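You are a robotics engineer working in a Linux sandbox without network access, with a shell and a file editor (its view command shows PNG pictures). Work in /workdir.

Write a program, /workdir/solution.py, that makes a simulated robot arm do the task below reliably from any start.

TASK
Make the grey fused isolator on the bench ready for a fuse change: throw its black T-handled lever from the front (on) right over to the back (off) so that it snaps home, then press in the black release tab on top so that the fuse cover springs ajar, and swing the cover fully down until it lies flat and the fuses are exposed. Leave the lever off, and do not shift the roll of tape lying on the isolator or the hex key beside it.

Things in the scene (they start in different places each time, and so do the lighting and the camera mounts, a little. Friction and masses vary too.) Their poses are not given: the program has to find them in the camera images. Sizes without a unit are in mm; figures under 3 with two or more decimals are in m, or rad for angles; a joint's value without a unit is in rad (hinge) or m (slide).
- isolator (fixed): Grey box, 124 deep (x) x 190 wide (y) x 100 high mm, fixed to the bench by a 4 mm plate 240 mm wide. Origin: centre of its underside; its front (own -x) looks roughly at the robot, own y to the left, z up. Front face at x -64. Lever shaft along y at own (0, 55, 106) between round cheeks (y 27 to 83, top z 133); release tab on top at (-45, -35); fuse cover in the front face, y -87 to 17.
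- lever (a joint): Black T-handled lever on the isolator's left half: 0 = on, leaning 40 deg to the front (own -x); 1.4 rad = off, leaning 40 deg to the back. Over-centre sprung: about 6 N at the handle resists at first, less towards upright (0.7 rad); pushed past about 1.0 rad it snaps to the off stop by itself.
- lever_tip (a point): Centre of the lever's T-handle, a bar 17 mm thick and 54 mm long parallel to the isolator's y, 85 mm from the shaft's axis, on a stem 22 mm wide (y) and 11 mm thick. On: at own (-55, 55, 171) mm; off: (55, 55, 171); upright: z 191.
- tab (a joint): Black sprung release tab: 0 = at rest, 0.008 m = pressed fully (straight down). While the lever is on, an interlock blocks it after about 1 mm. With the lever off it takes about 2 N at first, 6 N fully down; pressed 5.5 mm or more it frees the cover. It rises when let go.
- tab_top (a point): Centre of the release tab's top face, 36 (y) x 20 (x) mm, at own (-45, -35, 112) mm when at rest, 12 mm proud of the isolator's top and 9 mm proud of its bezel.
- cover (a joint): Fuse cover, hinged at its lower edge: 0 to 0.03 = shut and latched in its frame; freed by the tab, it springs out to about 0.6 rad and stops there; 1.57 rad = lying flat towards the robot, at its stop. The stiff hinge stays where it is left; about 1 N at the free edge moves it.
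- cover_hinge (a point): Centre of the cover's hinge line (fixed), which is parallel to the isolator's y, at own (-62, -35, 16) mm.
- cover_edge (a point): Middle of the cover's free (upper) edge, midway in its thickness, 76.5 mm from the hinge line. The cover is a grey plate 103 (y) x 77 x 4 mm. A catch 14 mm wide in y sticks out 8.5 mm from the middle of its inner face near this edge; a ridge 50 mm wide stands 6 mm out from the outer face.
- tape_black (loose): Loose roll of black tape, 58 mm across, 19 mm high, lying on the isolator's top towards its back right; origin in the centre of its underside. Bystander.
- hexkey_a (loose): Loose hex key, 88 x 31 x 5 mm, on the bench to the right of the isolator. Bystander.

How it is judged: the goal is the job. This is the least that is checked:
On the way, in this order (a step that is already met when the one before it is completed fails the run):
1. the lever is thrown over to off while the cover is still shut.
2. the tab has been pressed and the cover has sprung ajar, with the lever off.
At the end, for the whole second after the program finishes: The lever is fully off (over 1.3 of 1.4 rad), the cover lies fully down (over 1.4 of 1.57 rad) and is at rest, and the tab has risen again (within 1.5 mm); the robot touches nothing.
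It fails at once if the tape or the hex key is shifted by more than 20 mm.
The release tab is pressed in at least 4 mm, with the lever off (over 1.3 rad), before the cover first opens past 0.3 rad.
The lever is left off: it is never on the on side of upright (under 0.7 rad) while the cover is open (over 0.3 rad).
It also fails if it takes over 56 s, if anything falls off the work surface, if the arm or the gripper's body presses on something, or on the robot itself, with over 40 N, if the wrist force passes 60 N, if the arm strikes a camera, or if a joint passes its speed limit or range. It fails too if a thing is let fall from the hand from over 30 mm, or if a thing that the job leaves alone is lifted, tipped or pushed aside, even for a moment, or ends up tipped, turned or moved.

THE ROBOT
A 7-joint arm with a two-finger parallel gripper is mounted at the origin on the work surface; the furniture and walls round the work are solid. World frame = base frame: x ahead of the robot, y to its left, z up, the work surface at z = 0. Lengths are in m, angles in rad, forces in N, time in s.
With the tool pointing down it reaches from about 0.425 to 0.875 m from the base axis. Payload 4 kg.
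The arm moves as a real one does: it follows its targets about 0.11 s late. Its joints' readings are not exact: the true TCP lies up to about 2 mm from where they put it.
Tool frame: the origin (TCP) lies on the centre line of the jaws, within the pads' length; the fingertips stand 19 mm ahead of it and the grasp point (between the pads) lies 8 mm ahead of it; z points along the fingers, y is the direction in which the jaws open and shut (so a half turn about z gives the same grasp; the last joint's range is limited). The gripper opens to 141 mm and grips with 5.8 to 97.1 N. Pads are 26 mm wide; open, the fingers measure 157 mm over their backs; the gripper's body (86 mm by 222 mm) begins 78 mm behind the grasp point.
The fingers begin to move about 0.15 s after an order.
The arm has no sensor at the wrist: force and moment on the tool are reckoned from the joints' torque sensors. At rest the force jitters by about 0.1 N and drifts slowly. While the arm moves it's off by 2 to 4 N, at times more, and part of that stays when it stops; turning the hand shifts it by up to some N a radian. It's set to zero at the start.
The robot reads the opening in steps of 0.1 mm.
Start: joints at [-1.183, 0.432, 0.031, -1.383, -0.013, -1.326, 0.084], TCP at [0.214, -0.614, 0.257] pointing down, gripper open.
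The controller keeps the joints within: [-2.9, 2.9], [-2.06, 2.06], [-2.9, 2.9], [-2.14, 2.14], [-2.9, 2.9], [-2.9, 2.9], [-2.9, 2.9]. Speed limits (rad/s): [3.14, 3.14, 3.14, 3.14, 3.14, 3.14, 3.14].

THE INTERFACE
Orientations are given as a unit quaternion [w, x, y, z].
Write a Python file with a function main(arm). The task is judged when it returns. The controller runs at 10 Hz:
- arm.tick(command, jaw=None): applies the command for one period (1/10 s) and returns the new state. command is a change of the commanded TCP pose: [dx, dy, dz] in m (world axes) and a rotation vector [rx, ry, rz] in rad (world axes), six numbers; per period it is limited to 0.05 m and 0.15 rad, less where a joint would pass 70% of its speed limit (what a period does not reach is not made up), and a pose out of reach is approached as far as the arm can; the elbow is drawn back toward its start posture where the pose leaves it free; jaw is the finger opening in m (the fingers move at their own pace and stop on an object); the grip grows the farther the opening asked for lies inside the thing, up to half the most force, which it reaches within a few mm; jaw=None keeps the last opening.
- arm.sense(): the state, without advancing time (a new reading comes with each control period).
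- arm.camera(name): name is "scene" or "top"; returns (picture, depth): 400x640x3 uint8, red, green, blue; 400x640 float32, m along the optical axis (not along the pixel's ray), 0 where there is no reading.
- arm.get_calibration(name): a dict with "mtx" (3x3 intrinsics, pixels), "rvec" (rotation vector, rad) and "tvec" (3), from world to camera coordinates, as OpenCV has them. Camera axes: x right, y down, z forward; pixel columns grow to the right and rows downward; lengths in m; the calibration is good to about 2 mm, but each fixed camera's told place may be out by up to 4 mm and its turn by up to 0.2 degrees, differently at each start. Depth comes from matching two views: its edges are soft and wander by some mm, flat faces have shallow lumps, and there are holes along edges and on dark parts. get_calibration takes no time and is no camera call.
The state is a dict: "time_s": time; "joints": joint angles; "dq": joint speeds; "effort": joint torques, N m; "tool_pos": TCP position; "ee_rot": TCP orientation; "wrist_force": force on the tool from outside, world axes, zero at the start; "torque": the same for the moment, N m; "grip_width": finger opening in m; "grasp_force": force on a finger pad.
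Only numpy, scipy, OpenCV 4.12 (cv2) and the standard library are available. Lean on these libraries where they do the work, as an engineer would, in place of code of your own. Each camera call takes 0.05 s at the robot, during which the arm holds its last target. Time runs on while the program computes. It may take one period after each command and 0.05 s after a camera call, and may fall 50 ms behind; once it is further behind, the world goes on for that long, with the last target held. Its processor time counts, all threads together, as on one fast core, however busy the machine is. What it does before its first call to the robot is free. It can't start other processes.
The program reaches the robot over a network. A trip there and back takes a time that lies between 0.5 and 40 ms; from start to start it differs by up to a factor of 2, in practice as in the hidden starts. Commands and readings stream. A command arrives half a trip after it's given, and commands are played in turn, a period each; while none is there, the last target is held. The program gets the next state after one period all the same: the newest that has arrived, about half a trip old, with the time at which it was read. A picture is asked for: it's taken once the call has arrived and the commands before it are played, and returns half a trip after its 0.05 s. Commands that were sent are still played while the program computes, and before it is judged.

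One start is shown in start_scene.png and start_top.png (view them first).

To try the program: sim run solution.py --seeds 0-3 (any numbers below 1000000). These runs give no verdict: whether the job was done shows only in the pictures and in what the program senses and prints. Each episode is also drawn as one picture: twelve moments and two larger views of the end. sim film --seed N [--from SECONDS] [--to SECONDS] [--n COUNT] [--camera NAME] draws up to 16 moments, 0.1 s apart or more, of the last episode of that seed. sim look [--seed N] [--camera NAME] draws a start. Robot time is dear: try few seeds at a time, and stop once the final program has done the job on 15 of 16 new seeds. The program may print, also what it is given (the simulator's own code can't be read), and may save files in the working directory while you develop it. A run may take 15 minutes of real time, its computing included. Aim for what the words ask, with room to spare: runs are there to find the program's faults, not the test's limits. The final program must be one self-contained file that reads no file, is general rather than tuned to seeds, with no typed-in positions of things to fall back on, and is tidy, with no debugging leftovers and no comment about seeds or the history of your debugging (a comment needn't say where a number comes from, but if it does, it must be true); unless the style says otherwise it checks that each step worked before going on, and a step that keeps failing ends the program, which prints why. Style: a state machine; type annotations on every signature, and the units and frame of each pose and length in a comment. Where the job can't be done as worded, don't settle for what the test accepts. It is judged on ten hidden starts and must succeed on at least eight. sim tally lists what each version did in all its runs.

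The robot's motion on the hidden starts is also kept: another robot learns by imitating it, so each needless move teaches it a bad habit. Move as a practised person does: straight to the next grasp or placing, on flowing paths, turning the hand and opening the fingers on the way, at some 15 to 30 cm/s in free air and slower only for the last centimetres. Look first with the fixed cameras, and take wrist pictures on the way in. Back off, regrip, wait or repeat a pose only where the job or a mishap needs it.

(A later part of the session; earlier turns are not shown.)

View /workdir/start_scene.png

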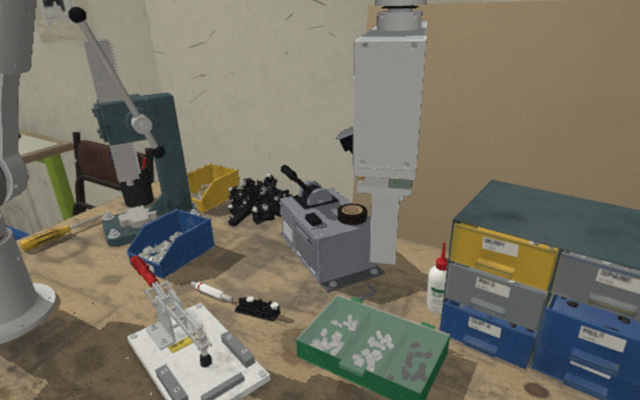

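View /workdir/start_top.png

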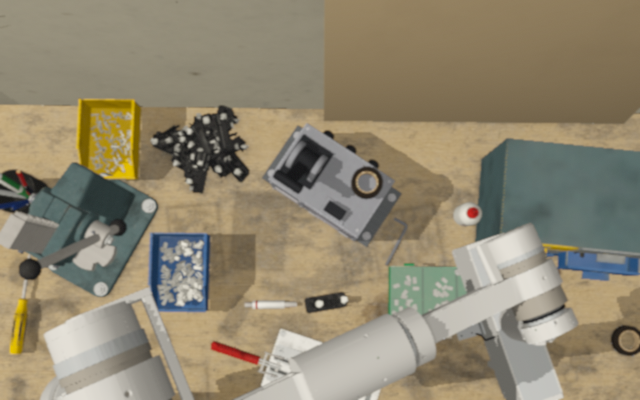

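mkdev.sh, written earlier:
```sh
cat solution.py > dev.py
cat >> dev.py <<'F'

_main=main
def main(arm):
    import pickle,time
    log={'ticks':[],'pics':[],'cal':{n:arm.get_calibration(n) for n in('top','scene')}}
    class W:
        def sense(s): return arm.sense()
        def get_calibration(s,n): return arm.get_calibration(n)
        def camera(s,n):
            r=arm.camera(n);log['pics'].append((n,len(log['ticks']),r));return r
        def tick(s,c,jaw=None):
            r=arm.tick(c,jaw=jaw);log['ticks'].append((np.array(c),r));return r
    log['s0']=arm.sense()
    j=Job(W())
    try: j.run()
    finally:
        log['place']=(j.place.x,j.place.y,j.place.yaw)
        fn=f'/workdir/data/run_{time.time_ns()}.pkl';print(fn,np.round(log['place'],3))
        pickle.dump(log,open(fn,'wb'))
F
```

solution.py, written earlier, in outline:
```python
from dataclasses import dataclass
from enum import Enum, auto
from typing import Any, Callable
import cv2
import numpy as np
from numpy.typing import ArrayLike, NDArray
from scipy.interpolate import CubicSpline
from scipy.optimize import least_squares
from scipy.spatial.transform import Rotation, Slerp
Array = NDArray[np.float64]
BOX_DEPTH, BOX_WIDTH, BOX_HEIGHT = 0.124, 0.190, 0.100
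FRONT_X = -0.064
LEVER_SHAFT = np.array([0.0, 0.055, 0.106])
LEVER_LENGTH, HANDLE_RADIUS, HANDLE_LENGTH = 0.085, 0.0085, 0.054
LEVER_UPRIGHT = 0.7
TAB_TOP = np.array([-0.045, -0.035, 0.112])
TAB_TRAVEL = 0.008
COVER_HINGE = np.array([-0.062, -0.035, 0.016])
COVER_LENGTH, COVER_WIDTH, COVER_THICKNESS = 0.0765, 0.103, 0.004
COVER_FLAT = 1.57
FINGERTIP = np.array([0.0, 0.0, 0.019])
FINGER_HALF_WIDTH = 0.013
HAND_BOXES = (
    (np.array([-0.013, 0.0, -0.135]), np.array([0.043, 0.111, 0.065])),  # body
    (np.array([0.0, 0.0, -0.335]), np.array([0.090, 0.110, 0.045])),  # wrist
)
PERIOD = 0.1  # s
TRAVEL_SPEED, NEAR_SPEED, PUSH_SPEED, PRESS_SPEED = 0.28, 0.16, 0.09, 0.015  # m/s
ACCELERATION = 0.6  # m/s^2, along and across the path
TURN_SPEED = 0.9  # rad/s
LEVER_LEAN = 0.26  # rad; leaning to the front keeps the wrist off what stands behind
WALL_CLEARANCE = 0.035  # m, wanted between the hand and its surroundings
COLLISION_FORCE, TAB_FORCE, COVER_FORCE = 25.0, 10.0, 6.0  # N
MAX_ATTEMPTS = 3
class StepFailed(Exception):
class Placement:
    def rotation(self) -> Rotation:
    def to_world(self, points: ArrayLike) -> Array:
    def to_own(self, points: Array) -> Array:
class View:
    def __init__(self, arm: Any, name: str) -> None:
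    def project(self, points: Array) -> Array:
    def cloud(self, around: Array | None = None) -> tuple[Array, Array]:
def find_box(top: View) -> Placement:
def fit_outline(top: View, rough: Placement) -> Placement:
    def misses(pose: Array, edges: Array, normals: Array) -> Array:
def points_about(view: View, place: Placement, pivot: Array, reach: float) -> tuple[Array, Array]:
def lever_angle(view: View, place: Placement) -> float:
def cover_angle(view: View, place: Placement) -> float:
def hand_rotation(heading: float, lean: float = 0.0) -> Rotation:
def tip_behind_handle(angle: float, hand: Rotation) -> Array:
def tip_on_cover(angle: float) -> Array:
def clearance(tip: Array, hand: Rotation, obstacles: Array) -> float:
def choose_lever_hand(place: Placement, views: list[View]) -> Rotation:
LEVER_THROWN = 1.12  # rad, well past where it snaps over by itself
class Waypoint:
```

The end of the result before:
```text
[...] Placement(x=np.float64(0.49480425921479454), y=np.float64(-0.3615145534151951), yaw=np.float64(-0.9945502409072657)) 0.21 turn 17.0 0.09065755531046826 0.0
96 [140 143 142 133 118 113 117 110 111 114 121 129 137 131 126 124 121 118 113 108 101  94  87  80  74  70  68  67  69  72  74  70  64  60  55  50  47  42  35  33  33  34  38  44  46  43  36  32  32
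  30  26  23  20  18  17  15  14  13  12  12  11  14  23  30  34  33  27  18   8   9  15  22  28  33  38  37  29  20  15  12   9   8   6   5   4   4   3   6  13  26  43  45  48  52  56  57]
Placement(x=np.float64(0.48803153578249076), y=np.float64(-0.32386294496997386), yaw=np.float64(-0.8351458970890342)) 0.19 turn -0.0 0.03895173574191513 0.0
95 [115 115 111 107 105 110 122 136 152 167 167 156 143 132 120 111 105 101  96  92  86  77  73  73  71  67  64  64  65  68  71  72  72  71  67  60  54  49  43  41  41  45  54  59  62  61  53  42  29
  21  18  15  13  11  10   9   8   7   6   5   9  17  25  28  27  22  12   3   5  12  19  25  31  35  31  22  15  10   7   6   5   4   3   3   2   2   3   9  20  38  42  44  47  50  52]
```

```bash
cd /workdir; sh mkdev.sh; sim run dev.py --seeds 0
cat > an.py <<'E'
import pickle,glob,sys,numpy as np,cv2
import solution as S
from scipy.spatial.transform import Rotation as R
np.set_printoptions(precision=1,suppress=True,linewidth=200,floatmode='fixed')
L=pickle.load(open(sorted(glob.glob('data/run*'))[int(sys.argv[1])],'rb'));pl=S.Placement(*L['place'])
p=L['s0']['tool_pos'].copy();r=R.from_quat(L['s0']['ee_rot'],scalar_first=True)
for i,(c,s) in enumerate(L['ticks']):
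    p=p+c[:3];r=R.from_rotvec(c[3:])*r;m=R.from_quat(s['ee_rot'],scalar_first=True)
    print(i,f"{s['time_s']:.2f}",pl.to_own(p+r.apply(S.FINGERTIP))*1000,pl.to_own(s['tool_pos']+m.apply(S.FINGERTIP))*1000,'F',pl.rotation.inv().apply(s['wrist_force']),f"w{s['grip_width']*1000:.0f} g{s['grasp_force']:.0f} j4 {s['joints'][3]:.2f} dq {abs(s['dq']).max():.2f}",[n for n,k,_ in L['pics'] if k==i+1] or '')
E
python3 an.py -1
```

```text
seed 0: ran (12.91 s, 0.08 s of it while the program computed)
  peaks (forces smoothed over 0.04 s; joint_speed as a share of its limit): {'wrist_N': 14.06, 'joint_speed': 0.23}
  printed:
    PRESS_TAB failed: the cover did not spring ajar
    Done: the lever is off and the cover lies flat.
    /workdir/data/run_1799217228905035841.pkl [ 0.48  -0.393 -1.044]
seed 0 drawn, picture: /workdir/pics/film_7_0.png
1 run
0 0.32 [  56.0 -337.8  234.6] [  58.2 -340.2  235.1] F [ 0.1 -0.1 -0.0] w141 g0 j4 -1.38 dq 0.00 
1 0.42 [  49.7 -330.6  233.4] [  57.5 -340.0  235.5] F [ 1.4 -1.5  0.1] w139 g0 j4 -1.39 dq 0.11 
2 0.52 [  39.2 -318.6  231.2] [  52.1 -334.8  235.4] F [ 1.5 -1.5 -0.7] w129 g0 j4 -1.41 dq 0.29 
3 0.62 [  24.6 -301.7  228.2] [  42.5 -324.4  234.3] F [ 1.5 -1.3 -0.5] w115 g0 j4 -1.44 dq 0.44 
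4 0.72 [   6.8 -280.8  224.3] [  29.4 -308.8  231.9] F [ 0.3 -1.0 -1.1] w101 g0 j4 -1.49 dq 0.59 
5 0.82 [ -10.4 -259.8  220.4] [  13.0 -288.8  228.7] F [-0.6 -0.6  0.1] w86 g0 j4 -1.56 dq 0.69 
6 0.92 [ -26.4 -239.1  216.5] [  -4.8 -267.3  225.3] F [ 0.4 -0.8 -0.8] w72 g0 j4 -1.63 dq 0.68 
7 1.02 [ -41.2 -218.6  212.6] [ -22.5 -245.5  221.5] F [-0.3 -0.7 -0.9] w58 g0 j4 -1.70 dq 0.65 
8 1.12 [ -54.7 -198.5  208.6] [ -37.9 -223.2  217.7] F [-1.1 -1.2 -1.6] w44 g0 j4 -1.76 dq 0.61 
9 1.22 [ -66.7 -178.7  204.6] [ -51.9 -203.2  213.8] F [-0.6 -0.5 -1.2] w30 g0 j4 -1.82 dq 0.56 
10 1.32 [ -77.3 -159.1  200.5] [ -64.5 -183.4  209.9] F [-1.7 -1.8 -1.0] w15 g0 j4 -1.87 dq 0.50 
11 1.42 [ -86.5 -139.7  196.4] [ -75.7 -163.9  205.8] F [-2.3 -1.3 -1.9] w3 g0 j4 -1.92 dq 0.44 
12 1.52 [ -94.1 -120.6  192.1] [ -85.4 -144.6  201.7] F [-1.6 -1.6 -1.1] w0 g0 j4 -1.96 dq 0.39 
13 1.62 [-100.3 -101.8  187.9] [ -93.6 -125.5  197.5] F [-1.1 -1.6 -1.6] w0 g0 j4 -2.00 dq 0.37 
14 1.72 [-105.1  -83.2  183.5] [-100.4 -106.7  193.3] F [-1.8 -1.9 -2.2] w0 g0 j4 -2.03 dq 0.37 
15 1.82 [-108.5  -64.9  179.2] [-105.6  -88.2  189.0] F [-1.0 -1.7 -2.2] w0 g0 j4 -2.05 dq 0.40 
16 1.92 [-110.5  -46.9  174.7] [-109.5  -69.9  184.6] F [-1.1 -1.6 -2.8] w0 g0 j4 -2.07 dq 0.42 
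17 2.02 [-111.2  -29.1  170.3] [-111.8  -51.8  182.0] F [-2.4 -2.3 -2.2] w0 g0 j4 -2.08 dq 0.44 
18 2.12 [-110.8  -11.7  165.8] [-112.9  -34.0  178.1] F [-2.3 -3.0 -3.0] w0 g0 j4 -2.08 dq 0.44 
19 2.22 [-109.2    5.3  161.3] [-113.3  -16.8  173.4] F [-2.2 -3.0 -2.2] w0 g0 j4 -2.08 dq 0.44 
20 2.32 [-106.5   21.6  157.0] [-114.4   -1.2  166.9] F [-2.6 -3.1 -2.4] w0 g0 j4 -2.08 dq 0.42 
21 2.42 [-102.4   34.8  153.6] [-112.1   15.1  162.5] F [-1.9 -2.7 -3.0] w0 g0 j4 -2.07 dq 0.35 
22 2.52 [-96.4  44.4 151.6] [-108.4   29.4  158.8] F [-1.5 -2.4 -2.8] w0 g0 j4 -2.05 dq 0.23 
23 2.62 [-89.2  50.3 150.9] [-102.4   41.8  156.4] F [-1.7 -1.1 -2.4] w0 g0 j4 -2.03 dq 0.22 
24 2.72 [-81.5  53.6 151.3] [-94.6  49.5 155.1] F [-2.0 -2.0 -3.1] w0 g0 j4 -2.01 dq 0.21 
25 2.82 [-74.5  55.2 153.1] [-85.5  53.3 155.1] F [-1.3 -2.1 -2.5] w0 g0 j4 -1.99 dq 0.21 
26 2.92 [-68.7  55.7 156.2] [-77.6  54.2 156.4] F [-1.3 -1.8 -2.6] w0 g0 j4 -1.97 dq 0.19 
27 3.02 [-62.5  55.6 160.9] [-72.7  54.3 158.2] F [-6.3 -2.2 -2.4] w0 g2 j4 -1.95 dq 0.15 
28 3.12 [-54.9  55.4 165.6] [-69.6  54.3 160.7] F [-12.7  -1.6  -1.1] w0 g5 j4 -1.94 dq 0.17 
29 3.22 [-46.6  55.4 168.9] [-63.6  54.6 165.2] F [-13.6  -3.9   3.3] w0 g5 j4 -1.92 dq 0.23 
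30 3.32 [-37.9  55.5 171.5] [-54.7  55.1 169.7] F [-12.4  -4.0   3.2] w0 g5 j4 -1.89 dq 0.23 
31 3.42 [-29.1  55.5 173.2] [-45.1  55.7 173.1] F [-10.9  -4.0   1.6] w0 g3 j4 -1.87 dq 0.22 
32 3.52 [-20.2  55.5 173.9] [-35.6  56.0 175.4] F [-9.8 -3.6  0.6] w0 g2 j4 -1.85 dq 0.21 
33 3.62 [-11.2  55.5 173.7] [-25.8  56.2 176.8] F [-5.9 -3.3 -1.6] w0 g1 j4 -1.82 dq 0.21 
34 3.72 [ -2.3  55.5 172.6] [-15.3  56.2 177.5] F [-3.5 -2.1 -1.9] w0 g1 j4 -1.80 dq 0.21 
35 3.82 [  6.4  55.5 170.3] [ -5.7  55.7 176.7] F [-2.0 -1.7 -1.6] w0 g0 j4 -1.78 dq 0.19 
36 3.92 [ 14.1  55.5 167.6] [  3.1  54.8 174.6] F [-1.9 -2.4 -2.2] w0 g0 j4 -1.77 dq 0.16 
37 4.02 [ 16.9  55.5 166.5] [ 10.8  53.9 171.8] F [-2.4 -2.0 -2.0] w0 g0 j4 -1.75 dq 0.13 
38 4.12 [ 16.9  55.5 166.5] [ 15.8  51.1 170.0] F [-1.6 -1.5 -2.2] w0 g0 j4 -1.74 dq 0.05 ['scene']
39 4.30 [ 14.7  52.6 166.5] [ 16.5  51.4 169.8] F [-1.7 -1.6 -2.6] w0 g0 j4 -1.74 dq 0.06 
40 4.40 [  8.2  44.2 166.5] [ 15.0  54.5 169.7] F [-0.1 -2.1 -2.8] w0 g0 j4 -1.74 dq 0.08 
41 4.50 [ -2.4  30.4 166.1] [  9.1  50.9 169.0] F [-0.2 -1.0 -2.3] w0 g0 j4 -1.75 dq 0.14 
42 4.60 [-16.2  12.2 164.0] [ -0.7  37.7 168.9] F [-1.8 -1.6 -1.7] w0 g0 j4 -1.76 dq 0.42 
43 4.70 [-28.7  -5.1 158.7] [-15.2  19.0 165.8] F [-2.2 -1.7 -2.6] w0 g0 j4 -1.76 dq 0.67 
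44 4.80 [-37.5 -18.6 149.8] [-27.1   1.0 163.7] F [-1.7 -1.9 -0.5] w0 g0 j4 -1.74 dq 0.62 
45 4.90 [-42.6 -28.0 137.8] [-35.9 -14.9 156.6] F [-1.7 -1.0 -0.4] w0 g0 j4 -1.73 dq 0.29 
46 5.00 [-44.6 -33.3 125.3] [-39.1 -29.2 147.0] F [-0.8 -2.7 -0.2] w0 g0 j4 -1.73 dq 0.12 
47 5.10 [-45.0 -34.9 117.2] [-42.3 -36.0 135.1] F [-0.8 -3.0 -0.6] w0 g0 j4 -1.74 dq 0.18 
48 5.20 [-45.0 -35.1 113.3] [-46.0 -33.8 124.3] F [-1.3 -2.0 -0.7] w0 g0 j4 -1.76 dq 0.22 
49 5.30 [-45.0 -35.1 110.3] [-47.3 -30.4 118.6] F [-2.2  0.9 -0.4] w0 g0 j4 -1.76 dq 0.10 
50 5.40 [-45.0 -35.0 108.3] [-46.4 -32.8 115.1] F [-1.5 -1.5 -0.3] w0 g0 j4 -1.77 dq 0.06 
51 5.50 [-45.0 -35.0 106.8] [-45.8 -35.2 112.6] F [-1.1 -1.4 -0.4] w0 g0 j4 -1.77 dq 0.04 
52 5.60 [-45.0 -35.0 105.5] [-45.6 -36.2 111.2] F [-1.6 -0.7  2.2] w0 g1 j4 -1.77 dq 0.02 
53 5.70 [-45.0 -35.0 104.3] [-45.6 -36.2 109.9] F [-1.2 -1.4  2.5] w0 g1 j4 -1.77 dq 0.03 
54 5.80 [-45.0 -35.0 103.2] [-45.6 -36.2 108.6] F [-1.2 -1.6  3.2] w0 g2 j4 -1.77 dq 0.03 
55 5.90 [-45.0 -35.0 102.2] [-45.6 -36.2 107.5] F [-0.9 -1.5  4.0] w0 g2 j4 -1.77 dq 0.03 
56 6.00 [-45.0 -35.0 101.4] [-45.6 -36.2 106.3] F [-0.8 -1.2  3.7] w0 g2 j4 -1.78 dq 0.03 
57 6.10 [-45.0 -35.0 101.0] [-45.6 -36.2 105.3] F [-1.4 -1.1  3.8] w0 g2 j4 -1.78 dq 0.01 ['scene']
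58 6.28 [-44.7 -34.0 105.6] [-45.6 -36.2 104.7] F [-1.1 -1.1  4.1] w0 g2 j4 -1.78 dq 0.00 
59 6.38 [-43.7 -31.1 118.9] [-45.6 -36.2 105.3] F [ 1.9 -1.9  2.0] w0 g2 j4 -1.78 dq 0.14 
60 6.47 [-42.9 -28.7 131.2] [-47.1 -34.7 113.8] F [-1.9 -1.3 -1.2] w0 g0 j4 -1.76 dq 0.31 
61 6.58 [-42.8 -28.3 136.1] [-47.2 -31.4 126.8] F [-2.0 -1.5  0.0] w0 g0 j4 -1.74 dq 0.23 
62 6.67 [-43.1 -29.4 135.3] [-45.1 -27.3 135.7] F [-1.0 -0.9 -0.2] w0 g0 j4 -1.73 dq 0.07 
63 6.78 [-44.2 -32.5 127.4] [-45.3 -26.5 137.7] F [-2.1 -1.9 -0.9] w0 g0 j4 -1.73 dq 0.04 
64 6.88 [-44.9 -34.8 117.7] [-44.0 -28.7 135.5] F [-2.3 -0.7 -0.1] w0 g0 j4 -1.74 dq 0.17 
65 6.97 [-45.0 -35.1 113.4] [-45.0 -31.5 127.5] F [-2.4 -1.4 -0.4] w0 g0 j4 -1.75 dq 0.17 
66 7.08 [-45.0 -35.1 110.5] [-46.9 -34.7 120.5] F [-1.9 -1.6 -0.7] w0 g0 j4 -1.76 dq 0.06 
67 7.17 [-45.0 -35.0 108.5] [-46.5 -36.6 116.3] F [-2.2 -1.2 -0.1] w0 g0 j4 -1.76 dq 0.08 
68 7.28 [-45.0 -35.0 107.0] [-45.7 -38.0 113.4] F [-1.8 -0.5 -0.7] w0 g0 j4 -1.77 dq 0.05 
69 7.38 [-45.0 -35.0 105.7] [-45.4 -38.7 111.5] F [-1.5 -1.8  1.1] w0 g1 j4 -1.77 dq 0.03 
70 7.47 [-45.0 -35.0 104.5] [-45.3 -38.5 110.1] F [-0.9 -2.2  1.2] w0 g1 j4 -1.77 dq 0.03 
71 7.58 [-45.0 -35.0 103.4] [-45.4 -37.8 108.8] F [-1.1 -2.3  2.1] w0 g1 j4 -1.77 dq 0.03 
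72 7.67 [-45.0 -35.0 102.4] [-45.5 -37.1 107.7] F [-1.0 -2.5  2.7] w0 g2 j4 -1.77 dq 0.03 
73 7.78 [-45.0 -35.0 101.5] [-45.6 -36.7 106.6] F [-1.0 -2.5  3.0] w0 g2 j4 -1.77 dq 0.02 
74 7.88 [-45.0 -35.0 101.0] [-45.6 -36.6 105.7] F [-0.9 -2.5  3.6] w0 g2 j4 -1.77 dq 0.02 ['scene']
75 8.05 [-45.1 -34.9 104.1] [-45.6 -36.6 104.9] F [-0.9 -2.5  4.0] w0 g2 j4 -1.77 dq 0.00 
76 8.15 [-45.9 -34.2 112.9] [-45.6 -36.5 104.9] F [-0.1 -2.6  3.9] w0 g2 j4 -1.77 dq 0.01 
77 8.25 [-49.9 -32.0 120.1] [-47.2 -35.5 109.8] F [ 1.2 -3.5  1.8] w0 g1 j4 -1.77 dq 0.19 
78 8.35 [-58.4 -27.6 123.8] [-53.0 -31.1 117.0] F [-0.8 -2.1 -0.4] w0 g0 j4 -1.77 dq 0.14 
79 8.45 [-70.0 -21.0 123.0] [-56.6 -26.7 124.8] F [ 0.9 -2.1  1.2] w0 g0 j4 -1.77 dq 0.16 
80 8.55 [-79.2 -14.3 117.2] [-67.8 -21.4 126.4] F [-1.6 -1.3  0.4] w0 g0 j4 -1.79 dq 0.22 
81 8.65 [-85.4  -9.2 107.2] [-79.4 -15.3 122.3] F [-1.6 -2.4  0.6] w0 g0 j4 -1.81 dq 0.22 
82 8.75 [-88.6  -7.6  94.3] [-86.8  -7.1 114.6] F [-3.5  2.6 -0.6] w0 g0 j4 -1.83 dq 0.24 
83 8.85 [-92.6  -8.0  85.6] [-89.4  -6.2 104.1] F [-1.5 -1.1 -0.4] w0 g0 j4 -1.85 dq 0.30 
84 8.95 [-99.9  -8.0  81.3] [-92.7  -6.4  93.6] F [-1.2 -2.1 -0.6] w0 g0 j4 -1.87 dq 0.27 
85 9.05 [-107.7   -8.0   76.9] [-98.0  -8.4  86.7] F [-0.5 -2.7 -0.2] w0 g0 j4 -1.89 dq 0.20 
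86 9.15 [-114.2   -8.0   71.0] [-105.4  -10.7   80.1] F [-1.2 -0.7  2.1] w0 g2 j4 -1.91 dq 0.18 
87 9.25 [-120.1   -8.0   64.6] [-111.9  -10.5   75.3] F [-0.9 -2.2  4.5] w0 g2 j4 -1.93 dq 0.19 
88 9.35 [-124.7   -8.0   57.3] [-118.8  -10.5   69.2] F [-0.6 -1.0  3.0] w0 g2 j4 -1.95 dq 0.18 
89 9.45 [-127.7   -8.0   49.0] [-123.9  -10.5   63.6] F [-0.7 -2.8  1.6] w0 g1 j4 -1.96 dq 0.18 
90 9.55 [-129.8   -8.0   40.6] [-128.6  -10.4   56.5] F [-3.1 -3.4  4.3] w0 g2 j4 -1.98 dq 0.18 
91 9.65 [-131.0   -8.0   32.5] [-132.3   -9.9   47.5] F [-4.1 -4.1  4.2] w0 g2 j4 -1.99 dq 0.25 
92 9.75 [-131.1   -8.0   26.9] [-132.7   -8.5   39.1] F [-2.3 -3.2  2.5] w0 g1 j4 -2.00 dq 0.19 
93 9.85 [-130.9   -8.0   23.7] [-132.9   -7.6   32.4] F [-1.9 -1.9  2.3] w0 g1 j4 -2.01 dq 0.13 
94 9.95 [-130.6   -8.0   21.4] [-132.5   -7.2   28.2] F [-1.3 -2.2  2.2] w0 g1 j4 -2.01 dq 0.07 
95 10.05 [-130.5   -8.0   19.7] [-132.2   -7.0   25.6] F [-1.7 -2.5  1.5] w0 g0 j4 -2.01 dq 0.05 
96 10.15 [-130.4   -8.0   18.4] [-132.1   -6.9   23.7] F [-1.6 -1.5  1.8] w0 g0 j4 -2.01 dq 0.03 
97 10.25 [-130.4   -8.0   17.2] [-132.1   -6.9   22.3] F [-1.4 -1.9  1.5] w0 g0 j4 -2.01 dq 0.03 
98 10.35 [-130.5   -8.0   16.2] [-132.0   -7.1   21.0] F [-0.9 -1.5  1.4] w0 g0 j4 -2.01 dq 0.03 
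99 10.45 [-130.5   -8.0   15.5] [-131.7   -7.5   20.0] F [-1.3 -1.0  1.1] w0 g0 j4 -2.01 dq 0.02 
100 10.55 [-130.5   -8.0   15.1] [-131.5   -8.0   19.2] F [-1.4 -1.0  1.1] w0 g0 j4 -2.01 dq 0.01 
101 10.65 [-130.5   -8.0   17.7] [-131.4   -8.5   18.7] F [-1.1 -0.8  0.8] w0 g0 j4 -2.01 dq 0.02 
102 10.75 [-130.5   -8.0   25.4] [-131.3   -9.1   18.9] F [-1.1 -1.4  0.2] w0 g0 j4 -2.01 dq 0.02 
103 10.85 [-130.5   -8.0   38.4] [-133.7  -11.0   23.2] F [-1.7 -1.2 -0.9] w0 g0 j4 -2.01 dq 0.28 
104 10.95 [-130.5   -8.0   56.5] [-134.0  -12.2   35.2] F [-1.5 -0.9 -2.3] w0 g0 j4 -2.00 dq 0.31 
105 11.05 [-130.5   -8.0   78.5] [-131.8  -12.0   52.2] F [-0.7 -1.8 -2.0] w0 g0 j4 -1.99 dq 0.38 
106 11.15 [-130.5   -8.0   96.7] [-131.2  -10.9   72.8] F [-1.5 -2.2 -1.2] w0 g0 j4 -1.97 dq 0.47 
107 11.25 [-130.5   -8.0  109.6] [-131.0  -10.3   92.2] F [-1.6 -2.4 -0.5] w0 g0 j4 -1.95 dq 0.39 
108 11.35 [-130.5   -8.0  117.4] [-131.3   -9.6  106.9] F [-2.4 -2.3 -0.8] w0 g0 j4 -1.93 dq 0.28 
109 11.45 [-130.5   -8.0  120.0] [-131.7   -9.0  116.7] F [-1.6 -1.7 -0.7] w0 g0 j4 -1.92 dq 0.17 ['scene', 'scene']
```

View /workdir/pics/film_7_0.png

```bash
cd /workdir; cat > pv.py <<'E'
import pickle,glob,sys,numpy as np,cv2
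import solution as S
rows=[]
for a in sys.argv[1:]:
  L=pickle.load(open(sorted(glob.glob('data/run*'))[int(a)],'rb'));pl=S.Placement(*L['place'])
  t=[];t2=[]
  for n,k,r in L['pics'][2:6]:
    class A:
        camera=lambda s,n:r
        get_calibration=lambda s,n:L['cal'][n]
    v=S.View(A(),n)
    try: la=S.lever_angle(v,pl)
    except S.StepFailed: la=-9
    print(a,k,round(la,2),round(S.cover_angle(v,pl),2))
    c=v.project(pl.to_world([[-.03,0,.09]]))[0].astype(int)-90
    t.append(cv2.resize(v.picture[c[1]:c[1]+180,c[0]:c[0]+180,::-1],(450,450)))
    P,b=v.cloud();P=pl.to_own(P);k=(abs(P[:,1])<.09)&(abs(P[:,0])<.2)&(P[:,2]<.25)
    im=np.full((300,450,3),255,np.uint8)
    for p,bb in zip(P[k],b[k]): 
        im[int(np.clip(280-p[2]*1200,0,299)),int(np.clip(260+p[0]*1200,0,449))]=(0,0,255) if bb<80 else (200,0,0)
    t2.append(im)
  while len(t)<4: t.append(t[0]*0);t2.append(t2[0]*0)
  rows+=[np.hstack(t),np.hstack(t2)]
cv2.imwrite('m.png',np.vstack(rows))
E
python3 pv.py -1
```

View /workdir/m.png

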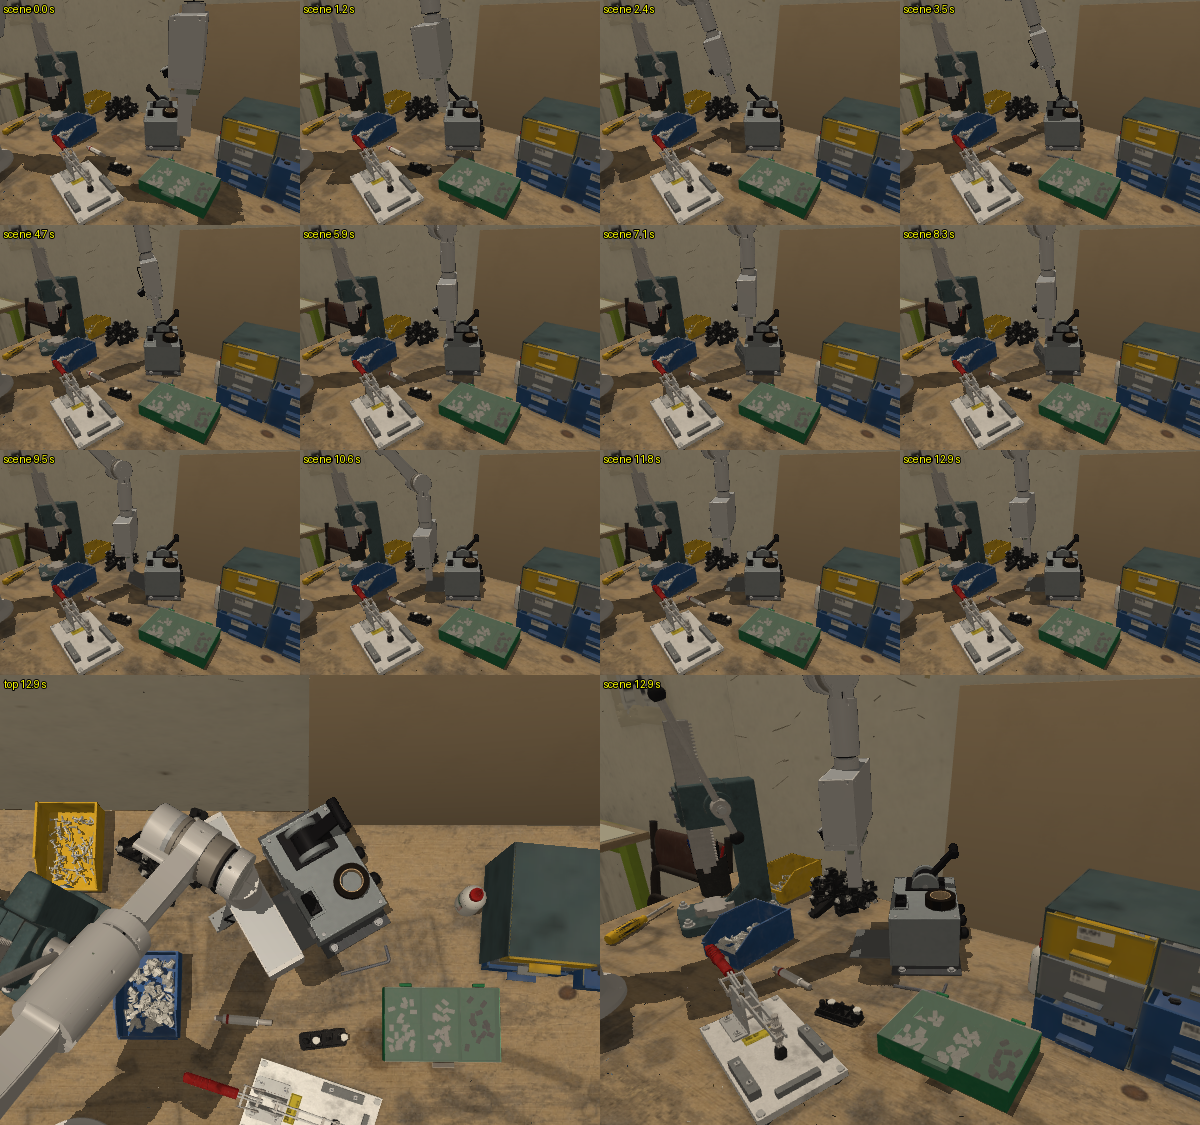

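```text
-1 39 1.38 0.0
-1 58 1.37 0.0
-1 75 1.39 0.45
-1 110 1.39 1.48
```

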